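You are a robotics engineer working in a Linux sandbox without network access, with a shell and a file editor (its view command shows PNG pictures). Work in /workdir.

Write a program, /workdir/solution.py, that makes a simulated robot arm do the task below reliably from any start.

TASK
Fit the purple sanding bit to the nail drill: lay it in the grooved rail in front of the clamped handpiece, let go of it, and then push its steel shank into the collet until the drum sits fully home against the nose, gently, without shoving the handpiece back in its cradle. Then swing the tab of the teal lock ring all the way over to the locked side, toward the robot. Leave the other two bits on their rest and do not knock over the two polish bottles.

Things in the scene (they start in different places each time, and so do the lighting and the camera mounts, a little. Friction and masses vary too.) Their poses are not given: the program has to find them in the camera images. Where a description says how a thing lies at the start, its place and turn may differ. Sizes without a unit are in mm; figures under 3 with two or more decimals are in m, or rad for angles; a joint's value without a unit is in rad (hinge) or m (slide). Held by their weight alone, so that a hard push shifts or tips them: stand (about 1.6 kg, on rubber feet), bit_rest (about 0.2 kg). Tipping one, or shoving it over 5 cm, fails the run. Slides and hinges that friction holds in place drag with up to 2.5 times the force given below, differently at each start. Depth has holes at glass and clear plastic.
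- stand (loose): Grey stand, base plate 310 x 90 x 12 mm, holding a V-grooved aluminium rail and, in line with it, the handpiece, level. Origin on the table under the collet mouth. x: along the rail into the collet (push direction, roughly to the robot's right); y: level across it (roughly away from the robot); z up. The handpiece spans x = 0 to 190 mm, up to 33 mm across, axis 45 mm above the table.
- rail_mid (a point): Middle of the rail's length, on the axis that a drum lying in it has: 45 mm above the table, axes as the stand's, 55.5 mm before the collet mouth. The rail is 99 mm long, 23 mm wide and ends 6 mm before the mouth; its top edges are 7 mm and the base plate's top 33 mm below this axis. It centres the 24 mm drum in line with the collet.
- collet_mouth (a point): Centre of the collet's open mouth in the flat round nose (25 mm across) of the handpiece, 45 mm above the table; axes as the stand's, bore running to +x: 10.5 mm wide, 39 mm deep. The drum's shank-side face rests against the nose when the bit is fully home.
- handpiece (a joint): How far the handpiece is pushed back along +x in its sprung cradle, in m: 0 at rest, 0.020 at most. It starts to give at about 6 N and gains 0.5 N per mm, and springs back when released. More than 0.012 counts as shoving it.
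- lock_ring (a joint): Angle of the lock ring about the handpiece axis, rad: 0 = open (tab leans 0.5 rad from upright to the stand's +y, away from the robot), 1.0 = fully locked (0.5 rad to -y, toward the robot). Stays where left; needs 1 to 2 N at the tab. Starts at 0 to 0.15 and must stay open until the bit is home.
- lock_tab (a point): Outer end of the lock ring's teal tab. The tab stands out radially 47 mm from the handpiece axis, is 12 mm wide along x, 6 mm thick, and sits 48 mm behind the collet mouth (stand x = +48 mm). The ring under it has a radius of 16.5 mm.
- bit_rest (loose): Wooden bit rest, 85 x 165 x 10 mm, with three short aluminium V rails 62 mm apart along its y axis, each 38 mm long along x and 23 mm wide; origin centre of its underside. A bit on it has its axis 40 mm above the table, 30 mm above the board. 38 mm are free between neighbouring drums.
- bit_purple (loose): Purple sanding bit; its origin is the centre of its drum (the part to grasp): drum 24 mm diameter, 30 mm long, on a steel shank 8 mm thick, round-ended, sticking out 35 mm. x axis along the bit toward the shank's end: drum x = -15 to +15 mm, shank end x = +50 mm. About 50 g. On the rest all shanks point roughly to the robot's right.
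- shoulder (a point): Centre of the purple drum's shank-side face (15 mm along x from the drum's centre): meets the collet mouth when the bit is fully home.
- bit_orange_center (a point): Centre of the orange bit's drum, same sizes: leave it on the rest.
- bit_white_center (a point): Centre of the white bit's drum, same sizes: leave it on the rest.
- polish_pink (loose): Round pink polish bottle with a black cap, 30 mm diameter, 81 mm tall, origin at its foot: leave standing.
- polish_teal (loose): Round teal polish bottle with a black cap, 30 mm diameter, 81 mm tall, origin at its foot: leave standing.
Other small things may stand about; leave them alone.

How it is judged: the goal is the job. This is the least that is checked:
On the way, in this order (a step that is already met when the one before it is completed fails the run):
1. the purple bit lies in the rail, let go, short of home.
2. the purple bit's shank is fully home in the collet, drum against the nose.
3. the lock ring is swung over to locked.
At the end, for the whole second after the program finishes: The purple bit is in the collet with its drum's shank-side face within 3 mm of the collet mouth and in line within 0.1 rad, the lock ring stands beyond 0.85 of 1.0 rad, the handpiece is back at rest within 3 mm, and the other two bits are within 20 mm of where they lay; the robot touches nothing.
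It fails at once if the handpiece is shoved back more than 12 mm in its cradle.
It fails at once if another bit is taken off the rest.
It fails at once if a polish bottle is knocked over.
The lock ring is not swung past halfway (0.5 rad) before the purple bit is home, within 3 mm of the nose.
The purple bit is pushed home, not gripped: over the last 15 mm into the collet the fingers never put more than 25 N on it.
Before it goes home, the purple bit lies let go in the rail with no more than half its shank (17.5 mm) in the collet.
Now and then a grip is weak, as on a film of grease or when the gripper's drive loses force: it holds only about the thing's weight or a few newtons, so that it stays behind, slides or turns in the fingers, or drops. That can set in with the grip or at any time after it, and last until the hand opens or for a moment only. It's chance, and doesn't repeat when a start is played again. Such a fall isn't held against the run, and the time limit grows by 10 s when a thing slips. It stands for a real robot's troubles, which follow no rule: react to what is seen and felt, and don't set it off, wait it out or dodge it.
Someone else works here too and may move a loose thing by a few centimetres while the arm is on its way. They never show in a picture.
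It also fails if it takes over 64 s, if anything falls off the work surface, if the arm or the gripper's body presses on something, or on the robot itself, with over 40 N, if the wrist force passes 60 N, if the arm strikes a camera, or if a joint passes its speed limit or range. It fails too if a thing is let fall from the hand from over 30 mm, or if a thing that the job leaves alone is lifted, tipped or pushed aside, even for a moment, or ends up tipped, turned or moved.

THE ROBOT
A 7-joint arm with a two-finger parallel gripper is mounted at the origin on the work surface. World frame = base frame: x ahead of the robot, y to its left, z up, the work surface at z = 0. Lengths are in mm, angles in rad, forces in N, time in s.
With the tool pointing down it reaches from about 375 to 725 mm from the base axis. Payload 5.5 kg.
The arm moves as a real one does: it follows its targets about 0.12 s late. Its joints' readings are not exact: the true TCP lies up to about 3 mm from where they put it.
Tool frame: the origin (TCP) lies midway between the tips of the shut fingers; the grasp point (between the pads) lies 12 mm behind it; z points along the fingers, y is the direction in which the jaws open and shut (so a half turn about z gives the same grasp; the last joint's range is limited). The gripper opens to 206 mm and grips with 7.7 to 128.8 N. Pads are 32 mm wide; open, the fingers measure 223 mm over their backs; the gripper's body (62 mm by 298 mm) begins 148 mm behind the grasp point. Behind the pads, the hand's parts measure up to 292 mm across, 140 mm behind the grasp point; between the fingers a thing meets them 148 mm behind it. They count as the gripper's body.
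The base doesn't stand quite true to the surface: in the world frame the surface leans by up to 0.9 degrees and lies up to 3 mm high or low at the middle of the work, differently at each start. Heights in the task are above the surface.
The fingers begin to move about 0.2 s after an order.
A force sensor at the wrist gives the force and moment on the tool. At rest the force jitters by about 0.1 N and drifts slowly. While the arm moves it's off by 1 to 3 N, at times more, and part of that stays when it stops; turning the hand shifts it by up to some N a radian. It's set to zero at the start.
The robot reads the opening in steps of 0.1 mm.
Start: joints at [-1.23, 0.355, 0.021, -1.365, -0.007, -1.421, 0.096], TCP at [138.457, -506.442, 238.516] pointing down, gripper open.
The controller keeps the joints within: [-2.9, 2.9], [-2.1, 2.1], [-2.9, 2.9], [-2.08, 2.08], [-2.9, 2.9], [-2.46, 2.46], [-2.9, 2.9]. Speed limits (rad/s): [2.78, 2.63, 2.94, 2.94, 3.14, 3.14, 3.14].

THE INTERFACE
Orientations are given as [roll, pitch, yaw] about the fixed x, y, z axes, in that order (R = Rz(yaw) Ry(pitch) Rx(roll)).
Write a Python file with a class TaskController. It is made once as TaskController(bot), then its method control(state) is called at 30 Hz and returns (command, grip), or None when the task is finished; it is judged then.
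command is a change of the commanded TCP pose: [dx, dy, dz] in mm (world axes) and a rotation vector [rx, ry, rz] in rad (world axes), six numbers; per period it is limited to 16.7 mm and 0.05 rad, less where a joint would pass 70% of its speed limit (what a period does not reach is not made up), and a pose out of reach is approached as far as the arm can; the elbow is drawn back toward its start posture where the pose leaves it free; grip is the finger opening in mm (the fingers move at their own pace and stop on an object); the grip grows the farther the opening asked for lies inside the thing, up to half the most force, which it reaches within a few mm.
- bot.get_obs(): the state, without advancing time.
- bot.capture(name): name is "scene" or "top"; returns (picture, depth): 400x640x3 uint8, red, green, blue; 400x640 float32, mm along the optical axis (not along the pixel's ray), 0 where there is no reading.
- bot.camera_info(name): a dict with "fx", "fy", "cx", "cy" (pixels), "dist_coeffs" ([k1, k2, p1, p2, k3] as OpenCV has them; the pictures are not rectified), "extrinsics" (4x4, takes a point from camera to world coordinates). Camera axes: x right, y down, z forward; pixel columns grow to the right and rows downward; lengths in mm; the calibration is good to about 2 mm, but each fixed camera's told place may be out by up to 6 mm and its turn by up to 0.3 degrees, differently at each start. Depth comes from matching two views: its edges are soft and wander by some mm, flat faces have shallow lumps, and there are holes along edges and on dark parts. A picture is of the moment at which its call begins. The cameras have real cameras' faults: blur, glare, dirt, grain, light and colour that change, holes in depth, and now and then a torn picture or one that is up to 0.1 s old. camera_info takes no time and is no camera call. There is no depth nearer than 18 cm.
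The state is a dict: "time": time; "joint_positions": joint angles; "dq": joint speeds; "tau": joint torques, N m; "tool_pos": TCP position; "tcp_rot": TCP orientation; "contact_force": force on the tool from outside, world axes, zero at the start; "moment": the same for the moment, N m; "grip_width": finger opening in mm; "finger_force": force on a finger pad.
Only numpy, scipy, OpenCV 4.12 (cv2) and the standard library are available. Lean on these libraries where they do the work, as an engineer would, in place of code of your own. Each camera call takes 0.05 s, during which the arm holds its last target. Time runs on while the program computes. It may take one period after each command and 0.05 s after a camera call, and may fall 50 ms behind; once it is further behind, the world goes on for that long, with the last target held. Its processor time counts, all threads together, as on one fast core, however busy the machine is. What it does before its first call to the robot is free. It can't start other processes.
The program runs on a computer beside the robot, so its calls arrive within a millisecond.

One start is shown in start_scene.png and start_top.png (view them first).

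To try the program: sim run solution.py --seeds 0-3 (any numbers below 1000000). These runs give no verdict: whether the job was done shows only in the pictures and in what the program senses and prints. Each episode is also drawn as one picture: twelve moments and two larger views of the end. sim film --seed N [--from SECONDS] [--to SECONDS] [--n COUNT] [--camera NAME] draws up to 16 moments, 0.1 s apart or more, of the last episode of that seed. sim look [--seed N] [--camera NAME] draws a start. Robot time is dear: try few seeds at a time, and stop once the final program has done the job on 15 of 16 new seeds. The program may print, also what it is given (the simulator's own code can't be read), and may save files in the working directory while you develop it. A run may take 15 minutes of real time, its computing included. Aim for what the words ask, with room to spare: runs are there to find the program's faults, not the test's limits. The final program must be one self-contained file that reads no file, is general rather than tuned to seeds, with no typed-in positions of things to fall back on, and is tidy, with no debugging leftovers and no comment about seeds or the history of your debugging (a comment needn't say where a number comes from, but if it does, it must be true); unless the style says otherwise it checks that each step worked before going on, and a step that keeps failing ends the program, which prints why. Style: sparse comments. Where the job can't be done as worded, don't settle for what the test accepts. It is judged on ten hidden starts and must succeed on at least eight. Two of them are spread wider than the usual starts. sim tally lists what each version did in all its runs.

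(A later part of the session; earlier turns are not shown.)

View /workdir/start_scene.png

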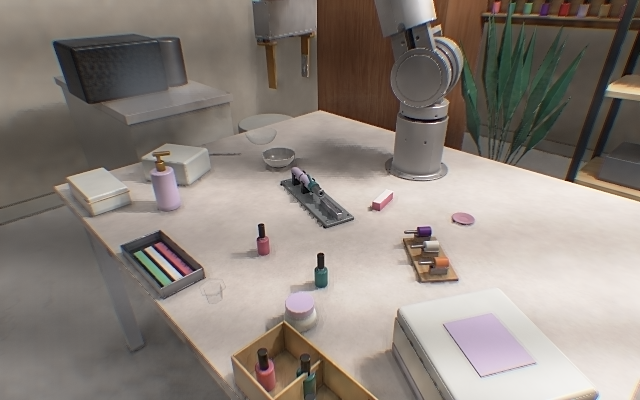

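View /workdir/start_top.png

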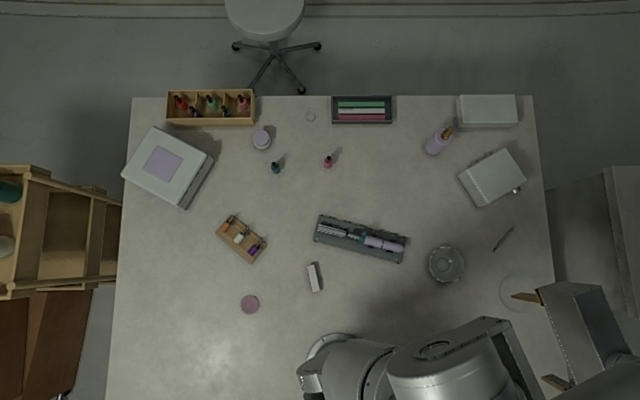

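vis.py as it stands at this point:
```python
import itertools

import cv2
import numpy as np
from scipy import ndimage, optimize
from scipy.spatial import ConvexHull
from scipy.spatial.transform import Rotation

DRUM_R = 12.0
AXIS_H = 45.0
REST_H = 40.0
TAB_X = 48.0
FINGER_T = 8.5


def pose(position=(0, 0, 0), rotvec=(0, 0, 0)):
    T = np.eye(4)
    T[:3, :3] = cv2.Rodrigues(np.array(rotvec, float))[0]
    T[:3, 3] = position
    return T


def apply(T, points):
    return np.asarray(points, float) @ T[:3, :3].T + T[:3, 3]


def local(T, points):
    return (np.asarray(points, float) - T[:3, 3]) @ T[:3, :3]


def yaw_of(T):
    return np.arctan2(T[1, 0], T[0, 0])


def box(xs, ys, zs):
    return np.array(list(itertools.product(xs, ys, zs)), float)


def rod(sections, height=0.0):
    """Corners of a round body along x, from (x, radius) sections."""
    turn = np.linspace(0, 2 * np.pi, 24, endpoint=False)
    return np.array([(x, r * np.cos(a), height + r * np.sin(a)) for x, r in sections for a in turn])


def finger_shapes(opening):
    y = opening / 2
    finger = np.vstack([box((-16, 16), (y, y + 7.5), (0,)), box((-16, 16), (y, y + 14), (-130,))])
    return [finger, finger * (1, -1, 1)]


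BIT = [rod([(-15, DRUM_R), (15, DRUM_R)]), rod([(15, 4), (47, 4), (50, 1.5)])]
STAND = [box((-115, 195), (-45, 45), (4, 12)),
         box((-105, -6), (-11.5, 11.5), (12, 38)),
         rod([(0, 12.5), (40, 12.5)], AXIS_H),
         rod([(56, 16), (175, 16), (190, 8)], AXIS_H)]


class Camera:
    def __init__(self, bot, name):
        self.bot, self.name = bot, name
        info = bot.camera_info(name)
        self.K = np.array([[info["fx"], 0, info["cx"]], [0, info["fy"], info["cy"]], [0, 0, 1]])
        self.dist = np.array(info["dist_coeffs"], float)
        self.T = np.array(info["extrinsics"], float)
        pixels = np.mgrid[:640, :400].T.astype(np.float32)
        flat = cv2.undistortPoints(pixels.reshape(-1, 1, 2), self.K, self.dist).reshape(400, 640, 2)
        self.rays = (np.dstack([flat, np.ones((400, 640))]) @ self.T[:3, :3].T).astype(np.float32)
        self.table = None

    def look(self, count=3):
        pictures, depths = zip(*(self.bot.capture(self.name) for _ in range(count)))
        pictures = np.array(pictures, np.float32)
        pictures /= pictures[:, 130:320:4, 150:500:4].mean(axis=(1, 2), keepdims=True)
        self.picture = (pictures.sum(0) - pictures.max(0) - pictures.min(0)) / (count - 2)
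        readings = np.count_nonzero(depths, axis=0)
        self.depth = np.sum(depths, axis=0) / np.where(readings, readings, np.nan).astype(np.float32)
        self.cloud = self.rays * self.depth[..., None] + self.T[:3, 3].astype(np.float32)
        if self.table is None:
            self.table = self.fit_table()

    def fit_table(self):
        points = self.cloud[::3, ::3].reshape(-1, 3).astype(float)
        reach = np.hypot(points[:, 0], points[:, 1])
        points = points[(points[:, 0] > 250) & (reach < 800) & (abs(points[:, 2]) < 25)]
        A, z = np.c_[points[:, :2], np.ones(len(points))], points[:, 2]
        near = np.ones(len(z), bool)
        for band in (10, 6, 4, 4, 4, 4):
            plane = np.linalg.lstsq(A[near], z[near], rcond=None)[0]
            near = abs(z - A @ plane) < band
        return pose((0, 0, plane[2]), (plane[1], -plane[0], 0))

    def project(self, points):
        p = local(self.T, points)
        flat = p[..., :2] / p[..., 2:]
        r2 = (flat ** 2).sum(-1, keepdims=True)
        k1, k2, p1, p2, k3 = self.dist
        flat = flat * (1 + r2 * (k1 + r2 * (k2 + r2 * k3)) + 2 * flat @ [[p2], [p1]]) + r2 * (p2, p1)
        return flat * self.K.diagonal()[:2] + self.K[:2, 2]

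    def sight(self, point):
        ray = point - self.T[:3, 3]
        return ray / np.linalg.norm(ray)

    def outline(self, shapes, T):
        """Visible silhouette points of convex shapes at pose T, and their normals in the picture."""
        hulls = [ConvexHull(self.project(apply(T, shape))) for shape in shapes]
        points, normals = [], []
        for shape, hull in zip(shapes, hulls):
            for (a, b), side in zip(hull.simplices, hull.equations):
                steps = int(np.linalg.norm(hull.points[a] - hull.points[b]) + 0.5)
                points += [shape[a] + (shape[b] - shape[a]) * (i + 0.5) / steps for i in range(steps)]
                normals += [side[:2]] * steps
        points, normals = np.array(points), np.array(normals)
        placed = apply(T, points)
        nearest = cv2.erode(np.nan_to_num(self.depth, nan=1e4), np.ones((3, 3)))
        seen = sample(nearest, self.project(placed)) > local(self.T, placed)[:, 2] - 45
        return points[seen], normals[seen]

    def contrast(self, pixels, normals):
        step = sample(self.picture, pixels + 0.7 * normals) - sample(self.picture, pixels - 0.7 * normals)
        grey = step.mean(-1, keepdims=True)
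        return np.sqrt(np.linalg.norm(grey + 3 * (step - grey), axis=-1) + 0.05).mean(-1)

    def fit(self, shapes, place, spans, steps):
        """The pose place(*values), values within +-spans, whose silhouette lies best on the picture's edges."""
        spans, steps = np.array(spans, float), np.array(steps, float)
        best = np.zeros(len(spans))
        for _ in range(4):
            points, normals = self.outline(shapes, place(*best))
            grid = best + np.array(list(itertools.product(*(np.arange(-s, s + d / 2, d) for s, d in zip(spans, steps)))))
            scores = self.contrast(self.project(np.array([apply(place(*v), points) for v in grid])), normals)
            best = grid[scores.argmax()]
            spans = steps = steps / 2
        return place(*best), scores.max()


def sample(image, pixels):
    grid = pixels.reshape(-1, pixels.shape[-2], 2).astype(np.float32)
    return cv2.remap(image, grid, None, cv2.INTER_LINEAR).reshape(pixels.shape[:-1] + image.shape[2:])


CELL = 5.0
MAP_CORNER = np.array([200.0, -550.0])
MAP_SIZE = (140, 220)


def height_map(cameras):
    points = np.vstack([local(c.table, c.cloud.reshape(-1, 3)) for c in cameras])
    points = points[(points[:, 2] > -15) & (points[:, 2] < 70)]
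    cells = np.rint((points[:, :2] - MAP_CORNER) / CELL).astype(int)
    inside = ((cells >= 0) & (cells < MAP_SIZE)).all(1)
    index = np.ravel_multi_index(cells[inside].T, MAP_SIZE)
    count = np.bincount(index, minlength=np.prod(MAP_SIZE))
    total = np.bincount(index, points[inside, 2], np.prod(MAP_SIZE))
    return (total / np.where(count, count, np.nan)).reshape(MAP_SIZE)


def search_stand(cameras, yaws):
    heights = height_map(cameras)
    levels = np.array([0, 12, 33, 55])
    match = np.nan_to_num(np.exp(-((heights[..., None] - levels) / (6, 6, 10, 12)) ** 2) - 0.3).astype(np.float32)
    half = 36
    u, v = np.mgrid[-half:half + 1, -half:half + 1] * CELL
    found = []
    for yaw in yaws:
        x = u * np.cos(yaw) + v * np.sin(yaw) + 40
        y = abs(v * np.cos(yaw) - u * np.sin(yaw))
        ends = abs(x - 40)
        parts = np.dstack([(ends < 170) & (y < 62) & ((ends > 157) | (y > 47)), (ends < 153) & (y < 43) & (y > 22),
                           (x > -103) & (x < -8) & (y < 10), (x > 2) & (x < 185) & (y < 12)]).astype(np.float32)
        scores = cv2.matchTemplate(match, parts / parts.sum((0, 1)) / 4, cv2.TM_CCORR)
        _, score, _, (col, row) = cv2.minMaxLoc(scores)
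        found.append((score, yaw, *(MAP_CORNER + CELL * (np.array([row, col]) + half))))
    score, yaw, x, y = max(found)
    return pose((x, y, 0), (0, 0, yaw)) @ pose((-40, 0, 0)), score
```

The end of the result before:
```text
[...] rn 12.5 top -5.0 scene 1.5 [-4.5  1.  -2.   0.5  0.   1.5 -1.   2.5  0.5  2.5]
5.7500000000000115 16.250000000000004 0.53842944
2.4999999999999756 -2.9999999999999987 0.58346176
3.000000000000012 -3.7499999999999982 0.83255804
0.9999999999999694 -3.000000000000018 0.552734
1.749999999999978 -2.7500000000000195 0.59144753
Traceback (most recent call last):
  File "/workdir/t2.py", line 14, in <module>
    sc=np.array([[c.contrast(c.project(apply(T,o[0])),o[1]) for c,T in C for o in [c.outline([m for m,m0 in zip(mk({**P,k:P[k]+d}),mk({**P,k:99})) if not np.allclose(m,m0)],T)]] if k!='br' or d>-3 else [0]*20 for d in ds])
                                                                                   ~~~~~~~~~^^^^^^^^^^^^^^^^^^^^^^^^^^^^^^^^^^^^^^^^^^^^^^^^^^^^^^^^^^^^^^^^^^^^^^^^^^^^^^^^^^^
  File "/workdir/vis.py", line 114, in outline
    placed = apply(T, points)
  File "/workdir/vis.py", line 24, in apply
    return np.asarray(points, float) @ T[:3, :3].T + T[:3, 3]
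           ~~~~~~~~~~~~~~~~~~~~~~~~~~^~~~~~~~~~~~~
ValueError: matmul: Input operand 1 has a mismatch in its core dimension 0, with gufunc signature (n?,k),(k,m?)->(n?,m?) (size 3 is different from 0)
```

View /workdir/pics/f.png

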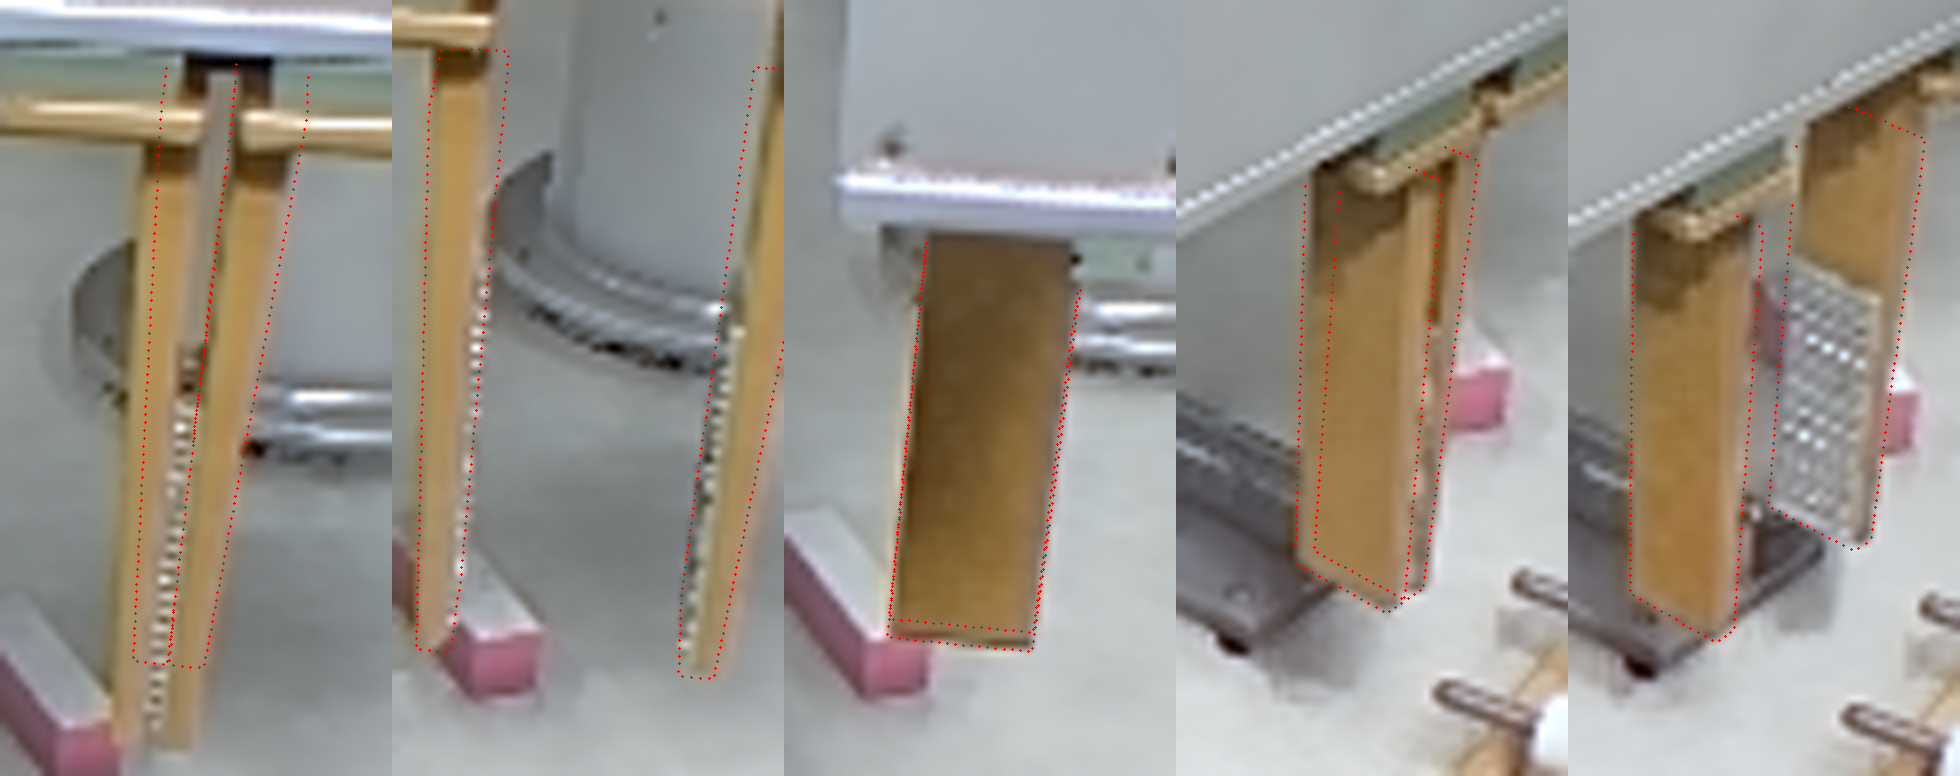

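```bash
cd /workdir; rm -f data/ex1.pkl; cat > solution.py <<'E'
"""Fits the purple sanding bit to the nail drill and locks the collet. Units: mm, rad, N, s."""
import itertools

import cv2
import numpy as np
from scipy.spatial import ConvexHull
from scipy.spatial.transform import Rotation

RATE = 30
DRUM_R = 12.0
DRUM_HALF = 15.0
REST_H = 40.0
AXIS_H = 45.0
TAB_X = 48.0
PAD_HALF = 16.0
FINGER_T = 8.5

WORK_MIDDLE = np.array([550.0, 100.0, 0.0])
TRAVEL_H = 115.0
GRIP_DEPTH = 5.5  # fingertips below the drum's axis; the rails' edges are 7 mm below it
GRIP_OPEN = 46.0
GRIP_SHUT = 19.0
LAY_X = -64.0
TOUCH_FORCE = 2.5
PUSH_FORCE = 9.0
SWING_FORCE = 7.0

X, Y, Z = np.eye(3)
GREY, ORANGE, PURPLE, TEAL = np.array([[0, 0, 0], [0.7, 0.1, -0.8], [0.2, -0.8, 0.6], [-0.8, 0.45, 0.35]])


class Failure(Exception):
    pass


def pose(position=(0, 0, 0), rotvec=(0, 0, 0)):
    T = np.eye(4)
    T[:3, :3] = cv2.Rodrigues(np.array(rotvec, float))[0]
    T[:3, 3] = position
    return T


def apply(T, points):
    return np.asarray(points) @ T[:3, :3].T + T[:3, 3]


def local(T, points):
    return (np.asarray(points) - T[:3, 3]) @ T[:3, :3]


def yaw_of(T):
    return np.arctan2(T[1, 0], T[0, 0])


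def wrap(angle, period=2 * np.pi):
    return (angle + period / 2) % period - period / 2


def unit(vector):
    return vector / np.linalg.norm(vector)


def box(xs, ys, zs):
    return np.array(list(itertools.product(xs, ys, zs)), float)


def rod(sections, height=0.0):
    """Corners of a round body along x, from (x, radius) sections."""
    turn = np.linspace(0, 2 * np.pi, 16, endpoint=False)
    return np.array([(x, r * np.cos(a), height + r * np.sin(a)) for x, r in sections for a in turn])


# A model is a list of convex parts: (corners, tint).
BIT = [(rod([(-DRUM_HALF, DRUM_R), (DRUM_HALF, DRUM_R)]), PURPLE),
       (rod([(DRUM_HALF, 4), (47, 4), (50, 1.5)]), GREY)]
STAND = [(box((-115, 195), (-45, 45), (4, 12)), GREY),
         (rod([(0, 12.5), (40, 13)], AXIS_H), GREY),
         (rod([(0, 5.25)], AXIS_H), GREY),
         (rod([(56, 15), (171, 15), (187, 8)], AXIS_H), PURPLE)]
TAB = [(box((-6, 6), (-3, 3), (16.5, 47)), TEAL)]


def finger_model(opening):
    y = opening / 2
    finger = np.vstack([box((-PAD_HALF, PAD_HALF), (y + 2, y + 7.5), (0,)),
                        box((-PAD_HALF, PAD_HALF), (y + 2.5, y + 14), (-90,))])
    return [(finger, ORANGE), (finger * (1, -1, 1), ORANGE)]


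def sample(image, pixels):
    grid = pixels.reshape(-1, pixels.shape[-2], 2).astype(np.float32)
    return cv2.remap(image, grid, None, cv2.INTER_LINEAR).reshape(pixels.shape[:-1] + image.shape[2:])


class Camera:
    def __init__(self, bot, name):
        self.bot, self.name = bot, name
        info = bot.camera_info(name)
        self.K = np.array([[info["fx"], 0, info["cx"]], [0, info["fy"], info["cy"]], [0, 0, 1]])
        self.dist = np.array(info["dist_coeffs"], float)
        self.T = np.array(info["extrinsics"], float)
        pixels = np.mgrid[:640, :400].T.astype(np.float32)
        flat = cv2.undistortPoints(pixels.reshape(-1, 1, 2), self.K, self.dist).reshape(400, 640, 2)
        self.rays = np.dstack([flat, np.ones((400, 640), np.float32)])
        self.table_range = None

    def look(self, table=None, count=4):
        """Fuses a few frames; depth is scaled so that the table lies where it is known to be."""
        pictures, depths = zip(*(self.bot.capture(self.name) for _ in range(count)))
        pictures = np.array(pictures, np.float32)
        pictures /= np.median(pictures[:, 130:320:6, 150:500:6], axis=(1, 2), keepdims=True) + 1
        self.picture = (pictures.sum(0) - pictures.max(0) - pictures.min(0)) / (count - 2)
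        readings = np.count_nonzero(depths, axis=0)
        self.depth = np.sum(depths, axis=0) / np.where(readings, readings, np.nan).astype(np.float32)
        if table is not None:
            self.depth *= local(table, self.T[:3, 3])[2] / self.table_range
        self.nearest = cv2.erode(np.nan_to_num(self.depth, nan=1e4), np.ones((3, 3)))
        self.cloud = cv2.transform(self.rays * self.depth[..., None], self.T[:3])

    def fit_table(self):
        """Returns the table's lean as a rotation vector."""
        points = self.cloud[::3, ::3].reshape(-1, 3) - WORK_MIDDLE
        points = points[(abs(points) < (280, 480, 25)).all(1)]
        A, z = np.c_[points[:, :2], np.ones(len(points))], points[:, 2]
        near = np.ones(len(z), bool)
        for band in (10, 6, 4, 4, 4, 4):
            a, b, c = plane = np.linalg.lstsq(A[near], z[near], rcond=None)[0]
            near = abs(z - A @ plane) < band
        lean = np.array([b, -a, 0])
        self.table_range = local(pose(WORK_MIDDLE + c * Z, lean), self.T[:3, 3])[2]
        return lean

    def project(self, points):
        # cv2.projectPoints always works out its Jacobian too, which is too slow for the pose searches.
        p = local(self.T, points)
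        flat = p[..., :2] / p[..., 2:]
        r2 = (flat ** 2).sum(-1, keepdims=True)
        k1, k2, p1, p2, k3 = self.dist
        flat = flat * (1 + r2 * (k1 + r2 * (k2 + r2 * k3)) + 2 * flat @ [[p2], [p1]]) + r2 * (p2, p1)
        return flat * self.K.diagonal()[:2] + self.K[:2, 2]

    def sight(self, point):
        return unit(point - self.T[:3, 3])

    def outline(self, model, T):
        """Visible silhouette points of a model at pose T, with their normals in the picture and their tints."""
        hulls = [ConvexHull(self.project(apply(T, corners)), qhull_options="QJ") for corners, _ in model]
        ranges = [local(self.T, apply(T, corners.mean(0)))[2] for corners, _ in model]
        rows = []
        for (corners, tint), hull, distance in zip(model, hulls, ranges):
            ring = np.append(hull.vertices, hull.vertices[0])
            sides = np.diff(hull.points[ring], axis=0)
            lengths = np.linalg.norm(sides, axis=1)
            at = np.interp(np.arange(0.5, lengths.sum()), np.r_[0, lengths.cumsum()], np.arange(len(ring)))
            side, share = at.astype(int), at[:, None] % 1
            points = corners[ring[side]] * (1 - share) + corners[ring[side + 1]] * share
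            normals = sides[side, ::-1] * (1, -1) / lengths[side, None]
            placed = apply(T, points)
            pixels = self.project(placed)
            seen = sample(self.nearest, pixels) > local(self.T, placed)[:, 2] - 45
            for other, other_distance in zip(hulls, ranges):
                if other_distance < distance and model is not STAND:
                    seen &= (pixels @ other.equations[:, :2].T + other.equations[:, 2]).max(1) > 1
            rows.append(np.c_[points, normals, np.tile(tint, (len(points), 1))][seen])
        return np.split(np.vstack(rows), [3, 5], axis=1)

    def contrast(self, pixels, normals, tints):
        step = sample(self.picture, pixels - 0.7 * normals) - sample(self.picture, pixels + 0.7 * normals)
        return (np.sqrt(np.linalg.norm(step, axis=-1) + 0.05) + 2 * (step * tints).sum(-1)).mean(-1)

    def fit(self, model, place, spans, steps):
        """The pose place(*values), values within +-spans, whose silhouette best follows the picture's edges."""
        spans, steps = np.array(spans, float), np.array(steps, float)
        best = np.zeros(len(spans))
        for _ in range(4):
            points, normals, tints = self.outline(model, place(*best))
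            if len(points) < 15:
                return place(*best), 0.0
            grid = best + list(itertools.product(*(np.arange(-s, s + d / 2, d) for s, d in zip(spans, steps))))
            scores = self.contrast(self.project([apply(place(*v), points) for v in grid]), normals, tints)
            best = grid[scores.argmax()]
            spans = steps = steps / 2
        return place(*best), scores.max()


class Scene:
    """What the cameras know of the table, the stand and the purple bit, in the robot's frame."""
    CELL = 4.0
    SIZE = 256

    def __init__(self, bot):
        self.side, self.top = cameras = Camera(bot, "scene"), Camera(bot, "top")
        for camera in cameras:
            camera.look(count=5)
        leans = [camera.fit_table() for camera in cameras]
        self.table = pose(WORK_MIDDLE, np.mean(leans, axis=0))
        for camera, lean in zip(cameras, leans):
            camera.T = self.table @ np.linalg.inv(pose(WORK_MIDDLE, lean)) @ camera.T
        self.stand = None

    def height(self, point):
        return local(self.table, point)[..., 2]

    def level(self, point, yaw, height):
        return self.table @ pose((*local(self.table, point)[:2], height), yaw * Z)

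    def calibrate(self, hand, opening, span):
        """Shifts the side camera across its line of sight until it sees the fingers where the arm has them."""
        ray = self.side.sight(hand[:3, 3])
        across = unit(np.cross(ray, Z))
        up = np.cross(across, ray)
        seen, score = self.side.fit(finger_model(opening), lambda u, v: pose(u * across + v * up) @ hand,
                                    (span, span), (1.5, 1.5))
        if score > 0.55:
            self.side.T[:3, 3] += hand[:3, 3] - seen[:3, 3]
        return score > 0.55

    def height_map(self, camera):
        points = local(self.table, camera.cloud[camera.cloud[..., 2] > -30])
        cells = np.rint(points[:, :2] / self.CELL + self.SIZE / 2).astype(int)
        keep = ((cells >= 0) & (cells < self.SIZE)).all(1) & (points[:, 2] < 70)
        index = cells[keep] @ (1, self.SIZE)
        count = np.bincount(index, minlength=self.SIZE ** 2)
        total = np.bincount(index, points[keep, 2], self.SIZE ** 2)
        return (total / np.where(count, count, np.nan)).reshape(self.SIZE, self.SIZE).astype(np.float32)

    def search_stand(self, camera, yaws):
        """Rough pose of the stand, from the heights of table, plate, rail and handpiece."""
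        def area(layer, length, width, x=0):
            size = [2 * int(s / self.CELL / 2) + 1 for s in (length, width)]
            return np.roll(cv2.blur(layer, size), -round(x / self.CELL), axis=1)

        heights = self.height_map(camera)
        layers = cv2.merge([np.nan_to_num(np.exp(-((heights - h) / spread) ** 2) - 0.3)
                            for h, spread in ((0, 6), (12, 6), (33, 10), (55, 12))])
        middle = self.SIZE / 2
        found = []
        for yaw in yaws:
            turn = cv2.getRotationMatrix2D((middle, middle), np.degrees(yaw), 1)
            table, plate, rail, handpiece = cv2.split(cv2.warpAffine(layers, turn, heights.shape))
            scores = (3 * area(table, 340, 124) - 2 * area(table, 310, 90) + 2 * area(plate, 306, 86)
                      - area(plate, 306, 43) + area(rail, 95, 20, -95) + area(handpiece, 183, 22, 53))
            _, score, _, cell = cv2.minMaxLoc(scores)
            found.append((score, yaw, *((np.array(cell) - middle) * self.CELL)))
        _, yaw, x, y = max(found)
        return self.table @ pose(rotvec=yaw * Z) @ pose((x - 40, y, 0))

    def fit_stand(self, camera, guess):
        guess = self.level(apply(guess, 40 * X), yaw_of(guess), 0)
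        to_mouth = pose(-40 * X)
        return camera.fit(STAND, lambda x, y, a: guess @ pose((x, y, 0), a * Z) @ to_mouth,
                          (7.5, 8, 0.06), (2.5, 2, 0.02))

    def find_stand(self, camera):
        if self.stand is None:
            guesses = [self.search_stand(camera, np.arange(-np.pi, 0, 0.05))]
        else:
            guesses = [self.stand, self.search_stand(camera, yaw_of(self.stand) + np.linspace(-0.4, 0.4, 17))]
        stand, score = max((self.fit_stand(camera, guess) for guess in guesses), key=lambda fit: fit[1])
        if score > 0.5:
            self.stand = stand
        return score > 0.5

    def find_drum(self, camera):
        """Rough centre of the purple drum, or None."""
        red, green, blue = cv2.split(camera.picture + 0.02)
        purple = (blue > 1.55 * green) & (red > 1.15 * green) & (blue > 1.05 * red)
        count, labels, stats, centres = cv2.connectedComponentsWithStats(purple.astype(np.uint8))
        for label in 1 + np.argsort(-stats[1:, cv2.CC_STAT_AREA])[:12]:
            depths = camera.depth[labels == label]
            depths = depths[np.isfinite(depths)]
            if len(depths) < 8:
                continue
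            ray = sample(camera.rays, centres[[label]])[0]
            centre = apply(camera.T, ray * (np.median(depths) + 7))
            if 250 < np.hypot(*centre[:2]) < 830 and centre[0] > 150 and 0 < self.height(centre) < 65:
                return centre
        return None

    def find_bit(self, camera, heights):
        """Pose of the purple bit lying level with its axis at one of the given heights, or None."""
        centre = self.find_drum(camera)
        if centre is None:
            return None
        height = min(heights, key=lambda h: abs(h - self.height(centre)))
        ray = camera.sight(centre)
        centre = centre + ray * (height - self.height(centre)) / (ray @ self.table[:3, 2])
        around = camera.cloud[(abs(camera.cloud[..., 0] - centre[0]) < 60) & (abs(camera.cloud[..., 1] - centre[1]) < 60)]

        def likeness(T):
            x, y, z = local(T, around).T
            lane = (x > 20) & (x < 48) & (abs(y) < 7)
            shank = np.sum(lane & (abs(z) < 8)) / (np.sum(lane & (z > -25)) + 10)
            points, normals, tints = camera.outline(BIT, T)
            return camera.contrast(camera.project(apply(T, points)), normals, tints) + 0.2 * shank if len(points) else 0

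        guesses = sorted((self.level(centre, yaw, height) for yaw in np.arange(-np.pi, np.pi, 0.13)), key=likeness)
        fits = [camera.fit(BIT, lambda x, y, a: guess @ pose((x, y, 0), a * Z), (4, 4, 0.12), (2, 2, 0.06))[0]
                for guess in guesses[-3:]]
        return max(fits, key=likeness)

    def ring_angle(self):
        def tab(angle):
            return self.stand @ pose((TAB_X, 0, AXIS_H), (angle - 0.5) * X)

        angles = np.arange(-0.1, 1.16, 0.05)
        return max(angles, key=lambda a: self.side.fit(TAB, lambda x: tab(a) @ pose(x * X), (1,), (1,))[1])


class Arm:
    """Motions, as generators of commands. Poses are given for the fingertips, with z up."""

    def __init__(self, bot):
        self.bot = bot
        self.state = bot.get_obs()
        self.grip = GRIP_OPEN
        self.target = self.hand()

    def hand(self):
        self.state = self.bot.get_obs()
        return pose(self.state["tool_pos"], Rotation.from_euler("xyz", self.state["tcp_rot"]).as_rotvec())

    def position(self):
        return np.array(self.state["tool_pos"])

    def holding(self):
        return abs(self.state["grip_width"] - 2 * DRUM_R) < 3

    def step(self, target):
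        turn = Rotation.from_matrix(target[:3, :3] @ self.target[:3, :3].T).as_rotvec()
        command = np.r_[target[:3, 3] - self.target[:3, 3], turn]
        self.target = target
        return command, self.grip

    def wait(self, duration):
        """Holds still; returns the mean force."""
        forces = []
        for _ in range(round(duration * RATE)):
            yield self.step(self.target)
            forces.append(self.state["contact_force"])
        return np.mean(forces, axis=0)

    def move(self, frame, speed=250.0):
        """Swings about the base to the frame, by the half turn of the hand that the last joint does best."""
        start = self.target
        polar = [np.array([np.hypot(*T[:2, 3]), np.arctan2(T[1, 3], T[0, 3]), T[2, 3]]) for T in (start, frame)]
        way = polar[1] - polar[0]
        wrist = self.state["joint_positions"][6] + way[1]
        turns = wrap(yaw_of(frame) - yaw_of(start), np.pi) + np.pi * np.array([0, -1, 1])
        turn = min(turns, key=lambda t: abs(t) + 100 * max(0, abs(wrist - t) - 2.55))
        goal = frame @ pose(rotvec=(yaw_of(start) + turn - yaw_of(frame)) * Z) @ pose(rotvec=np.pi * X)
        tilt = Rotation.from_matrix(goal[:3, :3] @ (pose(rotvec=turn * Z) @ start)[:3, :3].T).as_rotvec()
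        length = np.linalg.norm(way * (1, max(polar[0][0], polar[1][0]), 1))
        count = int(RATE * max(1.6 * length / speed, np.sqrt(length / 150), 1.2 * abs(turn), 0.2)) + 1
        for share in (1 - np.cos(np.pi * np.arange(1, count + 1) / count)) / 2:
            radius, bearing, z = polar[0] + share * way
            target = pose(rotvec=share * tilt) @ pose(rotvec=share * turn * Z) @ start
            target[:3, 3] = radius * np.cos(bearing), radius * np.sin(bearing), z
            yield self.step(target)

    def shift(self, offset, speed=250.0):
        frame = pose(offset) @ self.target @ pose(rotvec=np.pi * X)
        yield from self.move(frame, speed)

    def feel(self, goal, speed, limit, zero=None):
        """Goes straight toward a point; stops and returns True when the force against it passes the limit."""
        if zero is None:
            zero = yield from self.wait(0.2)
        way = goal - self.target[:3, 3]
        count = int(RATE * np.linalg.norm(way) / speed) + 1
        last = 0.0
        for _ in range(count):
            yield self.step(pose(way / count) @ self.target)
            force = (zero - self.state["contact_force"]) @ unit(way)
            if force + last > 2 * limit:
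                return True
            last = force
        return False

    def set_grip(self, opening, speed=250.0):
        count = int(RATE * abs(opening - self.grip) / speed) + 2
        for self.grip in np.linspace(self.grip, opening, count)[1:]:
            yield self.step(self.target)
        yield from self.wait(0.35)


class TaskController:
    def __init__(self, bot):
        self.bot = bot
        self.arm = Arm(bot)
        self.steps = self.run()

    def control(self, state):
        self.arm.state = state
        return next(self.steps, None)

    def run(self):
        self.scene = Scene(self.bot)
        try:
            yield from self.get_bearings()
            yield from self.retry(self.load_rail, "the bit could not be laid in the rail", 5)
            yield from self.retry(self.push_home, "the bit does not go home", 3)
            yield from self.retry(self.lock, "the ring does not lock", 3)
            print("Done: the bit is home and the ring is locked.")
        except Failure as failure:
            print(f"Stopped: {failure}.")
            yield from self.rise(TRAVEL_H)

    def retry(self, attempt, complaint, count):
        """An attempt returns None when it has worked, or else what went wrong."""
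        for _ in range(count):
            trouble = yield from attempt()
            if trouble is None:
                return
            print(f"{self.arm.state['time']:.1f} s: {trouble}")
        raise Failure(complaint)

    def rise(self, height):
        lift = height - self.scene.height(self.arm.target[:3, 3])
        if lift > 1:
            yield from self.arm.shift(lift * Z)

    def hover(self, thing, height, speed=250.0):
        yield from self.arm.move(self.scene.level(thing[:3, 3], yaw_of(thing), height), speed)

    def over_stand(self, x, y, z):
        yield from self.arm.move(self.scene.stand @ pose((x, y, z)))

    def look(self, settle=0.3):
        """Takes the side view; returns the pose the hand had in it."""
        yield from self.arm.wait(settle)
        before = self.arm.hand()
        self.scene.side.look(self.scene.table)
        return (before + self.arm.hand()) / 2

    def look_at_stand(self):
        """Finds the stand anew; returns whether it has stayed where it was."""
        before = self.scene.stand
        for _ in range(3):
            hand = yield from self.look()
            self.scene.calibrate(hand, self.arm.state["grip_width"], 3)
            if self.scene.find_stand(self.scene.side):
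                marks = [LAY_X * X, TAB_X * X]
                return abs(local(before, apply(self.scene.stand, marks)) - marks).max() < 4
        raise Failure("the stand is lost from view")

    def get_bearings(self):
        scene, arm = self.scene, self.arm
        for camera in (scene.top, scene.side) * 2:
            camera.look(scene.table)
            self.bit = scene.find_bit(camera, [REST_H])
            if scene.find_stand(camera) and self.bit is not None:
                break
        else:
            raise Failure("the stand or the purple bit is not to be seen")
        # End on, the gripper's body would hide the fingers from the camera.
        ray = scene.side.sight(self.bit[:3, 3])
        facing = np.arctan2(ray[1], ray[0])
        yaw = facing + np.clip(wrap(yaw_of(self.bit) - facing), 0.4, 0.9)
        yield from arm.move(scene.level(self.bit[:3, 3], yaw, TRAVEL_H), 480)
        for _ in range(3):
            hand = yield from self.look(0.7)
            if scene.calibrate(hand, arm.state["grip_width"], 18):
                arm.target = arm.hand()
                self.table_felt = False
                return
        raise Failure("the camera does not find the fingers")

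    def load_rail(self):
        return (yield from self.pick()) or (yield from self.lay())

    def line_up_with_bit(self):
        """Comes to rest just above the drum; returns whether it is still seen there."""
        for _ in range(4):
            height = self.scene.height(self.bit[:3, 3])
            bit = self.scene.find_bit(self.scene.side, [REST_H])
            if bit is None:
                return False
            self.bit = bit
            gap = local(bit, self.arm.position())
            if np.hypot(*gap[:2]) < 4 and gap[2] < DRUM_R + 20:
                return True
            yield from self.hover(bit, REST_H + DRUM_R + 14)
            yield from self.look()
        return False

    def pick(self):
        scene, arm = self.scene, self.arm
        if not self.table_felt:
            arm.grip = 0.0
            if not (yield from self.line_up_with_bit()):
                return "the purple bit is lost from view"
            if not (yield from arm.feel(apply(self.bit, (DRUM_R - 12) * Z), 12, TOUCH_FORCE)):
                return "the drum was not felt where it is seen"
            scene.table[2, 3] += scene.height(arm.position()) - REST_H - DRUM_R
            self.table_felt = True
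            yield from self.rise(REST_H + DRUM_R + 12)
        arm.grip = GRIP_OPEN
        yield from self.look(0.45)
        if not (yield from self.line_up_with_bit()):
            return "the purple bit is lost from view"
        yield from arm.move(self.bit @ pose((DRUM_R + 4) * Z))
        if (yield from arm.feel(apply(self.bit, -GRIP_DEPTH * Z), 30, 4)):
            yield from self.rise(TRAVEL_H)
            return "the fingers met something beside the drum"
        yield from arm.set_grip(32)
        yield from arm.set_grip(GRIP_SHUT, 30)
        yield from self.rise(TRAVEL_H)
        return None if arm.holding() else "the bit did not come up"

    def lay(self):
        scene, arm = self.scene, self.arm
        seat = AXIS_H - GRIP_DEPTH
        yield from self.over_stand(LAY_X, 0, TRAVEL_H)
        yield from self.look_at_stand()
        for _ in range(3):
            yield from self.over_stand(LAY_X, 0, seat + 25)
            if (yield from self.look_at_stand()):
                break
        if not arm.holding():
            raise Failure("the bit slipped out of the fingers")
        yield from self.over_stand(LAY_X, 0, seat + 12)
        yield from arm.feel(apply(scene.stand, (LAY_X, 0, seat - 5)), 12, TOUCH_FORCE)
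        yield from arm.shift((arm.position()[2] - arm.target[2, 3]) * Z)
        yield from arm.set_grip(36, 40)
        yield from self.rise(AXIS_H + DRUM_R + 15)
        arm.grip = 0.0
        yield from self.over_stand(LAY_X - DRUM_HALF - PAD_HALF - 10, 0, AXIS_H + DRUM_R + 35)
        yield from self.look_at_stand()
        return None if self.drum_in_rail() is not None else "the bit does not lie in the rail"

    def drum_in_rail(self):
        """The x of the drum's centre in the stand's frame if the bit lies in line with the collet, or None."""
        bit = self.scene.find_bit(self.scene.side, [AXIS_H])
        if bit is None:
            return None
        x, y, _ = local(self.scene.stand, bit[:3, 3])
        return x if abs(y) < 5 and -105 < x < 0 else None

    def push_home(self):
        scene, arm = self.scene, self.arm
        reach = DRUM_HALF + PAD_HALF
        height = AXIS_H - 3
        drum = self.drum_in_rail()
        yield from self.over_stand(drum - reach - 10, 0, AXIS_H + DRUM_R + 6)
        if (yield from arm.feel(apply(scene.stand, (drum - reach - 10, 0, height)), 30, 4)):
            yield from self.rise(TRAVEL_H)
            return "the fingers met something behind the drum"
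        yield from arm.feel(apply(scene.stand, (-DRUM_HALF - reach + 6, 0, height)), 15, PUSH_FORCE)
        yield from arm.wait(0.3)
        yield from arm.shift(-12 * scene.stand[:3, 0], 30)
        yield from self.rise(TRAVEL_H)
        yield from self.look_at_stand()
        self.drum_in_rail()
        scene.ring_angle()

    def lock(self):
        scene, arm = self.scene, self.arm
        height = AXIS_H + 34
        yield from self.over_stand(TAB_X, 42, TRAVEL_H - 10)
        yield from arm.feel(apply(scene.stand, (TAB_X, 42, height)), 35, 4)
        yield from arm.feel(apply(scene.stand, (TAB_X, -12, height)), 15, SWING_FORCE)
        yield from arm.shift(8 * scene.stand[:3, 1], 50)
        yield from self.rise(TRAVEL_H)
        yield from self.over_stand(-60, -30, TRAVEL_H + 60)
        yield from self.look_at_stand()
        self.drum_in_rail()
        scene.ring_angle()
E
cat > dbg_tail.py <<'E'


# ---- development recorder ----
import pickle as _pk, os as _os, time as _tm
np.set_printoptions(precision=2,suppress=True,linewidth=200)
_D={'log':[],'fits':[],'looks':[]}; _C=[None]
def _now(): return _C[0].bot.get_obs()['time']
def _p(*a): print('  [%.1f]'%_now(),*a)
_fit=Camera.fit
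def _f(s,model,place,spans,steps):
    T,sc=_fit(s,model,place,spans,steps)
    k='bit' if model is BIT else 'stand' if model is STAND else 'tab' if model is TAB else 'finger' if model[0][1][0]>.5 else 'other'
    _D['fits'].append((len(_D['looks'])-1,k,model,T,sc,s.T.copy()))
    if k=='finger' and _V: _p('finger',T[:3,3]-place(0,0)[:3,3],'%.2f'%sc)
    return T,sc
Camera.fit=_f
_look=Camera.look
def _l(s,table=None,**k):
    r=_look(s,table,**k); _D['looks'].append((s.name,_now(),s.picture,s.depth,s.T.copy(),None if table is None else table.copy(),s.bot.get_obs())); return r
Camera.look=_l
def _spy(cls,name,show):
    f=getattr(cls,name,None)
    if f is None: return
    def g(s,*a,**k):
        r=f(s,*a,**k); _p(name,show(s,r)); return r
    setattr(cls,name,g)
_V=_os.path.exists('/workdir/verbose')
if _V:
    _spy(Scene,'find_stand',lambda s,r:(bool(r),None if s.stand is None else (s.stand[:3,3],'%.3f'%yaw_of(s.stand)),['%.2f'%f[4] for f in _D['fits'][-2:]]))
    _spy(Scene,'find_bit',lambda s,r:None if r is None else (r[:3,3],'%.3f'%yaw_of(r),['%.2f'%f[4] for f in _D['fits'][-3:]]))
_spy(Scene,'ring_angle',lambda s,r:np.round(r,2))
_spy(Scene,'held_bit',lambda s,r:np.round(r,2))
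_spy(TaskController,'drum_in_rail',lambda s,r:r and round(r,1))
_spy(Scene,'drum_in_rail',lambda s,r:r and round(r,1))
_feel=Arm.feel
def _fe(s,goal,*a,**k):
    t=_now(); r=yield from _feel(s,goal,*a,**k); sc=_C[0].scene
    if r or _V: _p('feel from %.1f'%t,r,'short',s.position()-goal,'in stand',local(sc.stand,s.position())); 
    return r
Arm.feel=_fe
_Base=TaskController
class TaskController(_Base):
    def __init__(s,bot): s.bot=bot; _C[0]=s; s.saved=False; super().__init__(bot)
    def save(s):
        if s.saved: return
        s.saved=True
        _D['info']={n:s.bot.camera_info(n) for n in('scene','top')}; _D['stand']=s.scene.stand
        d=dict(_D); d['looks']=[(n,t,cv2.convertScaleAbs(p,alpha=170),np.nan_to_num(z*10).clip(0,65000).astype(np.uint16),*r) for n,t,p,z,*r in _D['looks'][:46]]
        _pk.dump(d,open('/workdir/data/run_%d_%d.pkl'%(_os.getpid(),_tm.time()),'wb')); print('  rec',_os.getpid())
    def control(s,st):
        _D['log'].append((st,s.arm.target[:3,3].copy(),s.arm.grip))
        try: r=super().control(st)
        except Exception: s.save(); raise
        if r is None or st['time']>72: s.save()
        return r
E
cat > go.py <<'E'
import subprocess,sys,re,glob,os
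open('dbg.py','w').write(open('solution.py').read()+open('dbg_tail.py').read()+(open(sys.argv[2]).read() if len(sys.argv)>2 else ''))
o=subprocess.run(['sim','run','dbg.py','--seeds',sys.argv[1]],capture_output=True,text=True);print(o.stdout,o.stderr)
for l in o.stdout.splitlines():
    if m:=re.match(r'seed (\d+):',l): seed=m[1]
    if m:=re.match(r'\s+rec (\d+)',l):
        for f in glob.glob(f'data/run_{m[1]}_*'): os.rename(f,f'data/r{seed}.pkl')
E
touch verbose; python3 go.py 3
```

```text
seed 3: ran (19.71 s, 0.64 s of it while the program computed)
  peaks (forces smoothed over 0.04 s; joint_speed as a share of its limit): {'wrist_N': 27.38, 'joint_speed': 0.39}; upsets: ['stand was moved 25 mm at 2.8 s']
  printed:
      [0.8] find_bit (array([439.35, 277.67,  38.76]), '-1.297', ['0.77', '0.77', '0.78'])
      [1.0] find_stand (True, (array([471.57,  31.55,  -1.27]), '-1.532'), ['0.78', '0.66'])
      [5.2] finger [ 0.38  1.96 -2.05] 0.57
      [5.3] find_bit (array([439.23, 280.83,  38.77]), '-1.317', ['0.81', '0.81', '0.81'])
      [6.5] find_bit (array([439.38, 280.9 ,  38.77]), '-1.284', ['0.73', '0.61', '0.74'])
      [8.2] feel from 6.5 True short [-0.35 -0.08 10.04] in stand [-250.42  -22.03   50.05]
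      [9.2] find_bit (array([448.66, 296.17,  36.98]), '-2.529', ['0.58', '0.58', '0.58'])
      [12.0] find_bit (array([437.9 , 280.24,  36.79]), '-1.324', ['0.81', '0.81', '0.81'])
      [14.1] find_bit (array([443.01, 283.59,  36.87]), '-0.877', ['0.58', '0.57', '0.58'])
      [15.1] find_bit None
    15.1 s: the purple bit is lost from view
      [15.8] find_bit None
    15.8 s: the purple bit is lost from view
      [16.5] find_bit None
    16.5 s: the purple bit is lost from view
      [17.1] find_bit None
    17.1 s: the purple bit is lost from view
      [17.8] find_bit None
    17.8 s: the purple bit is lost from view
    Stopped: the bit could not be laid in the rail.
      rec 15366
seed 3 drawn, picture: /workdir/pics/film_13_3.png
1 run
```

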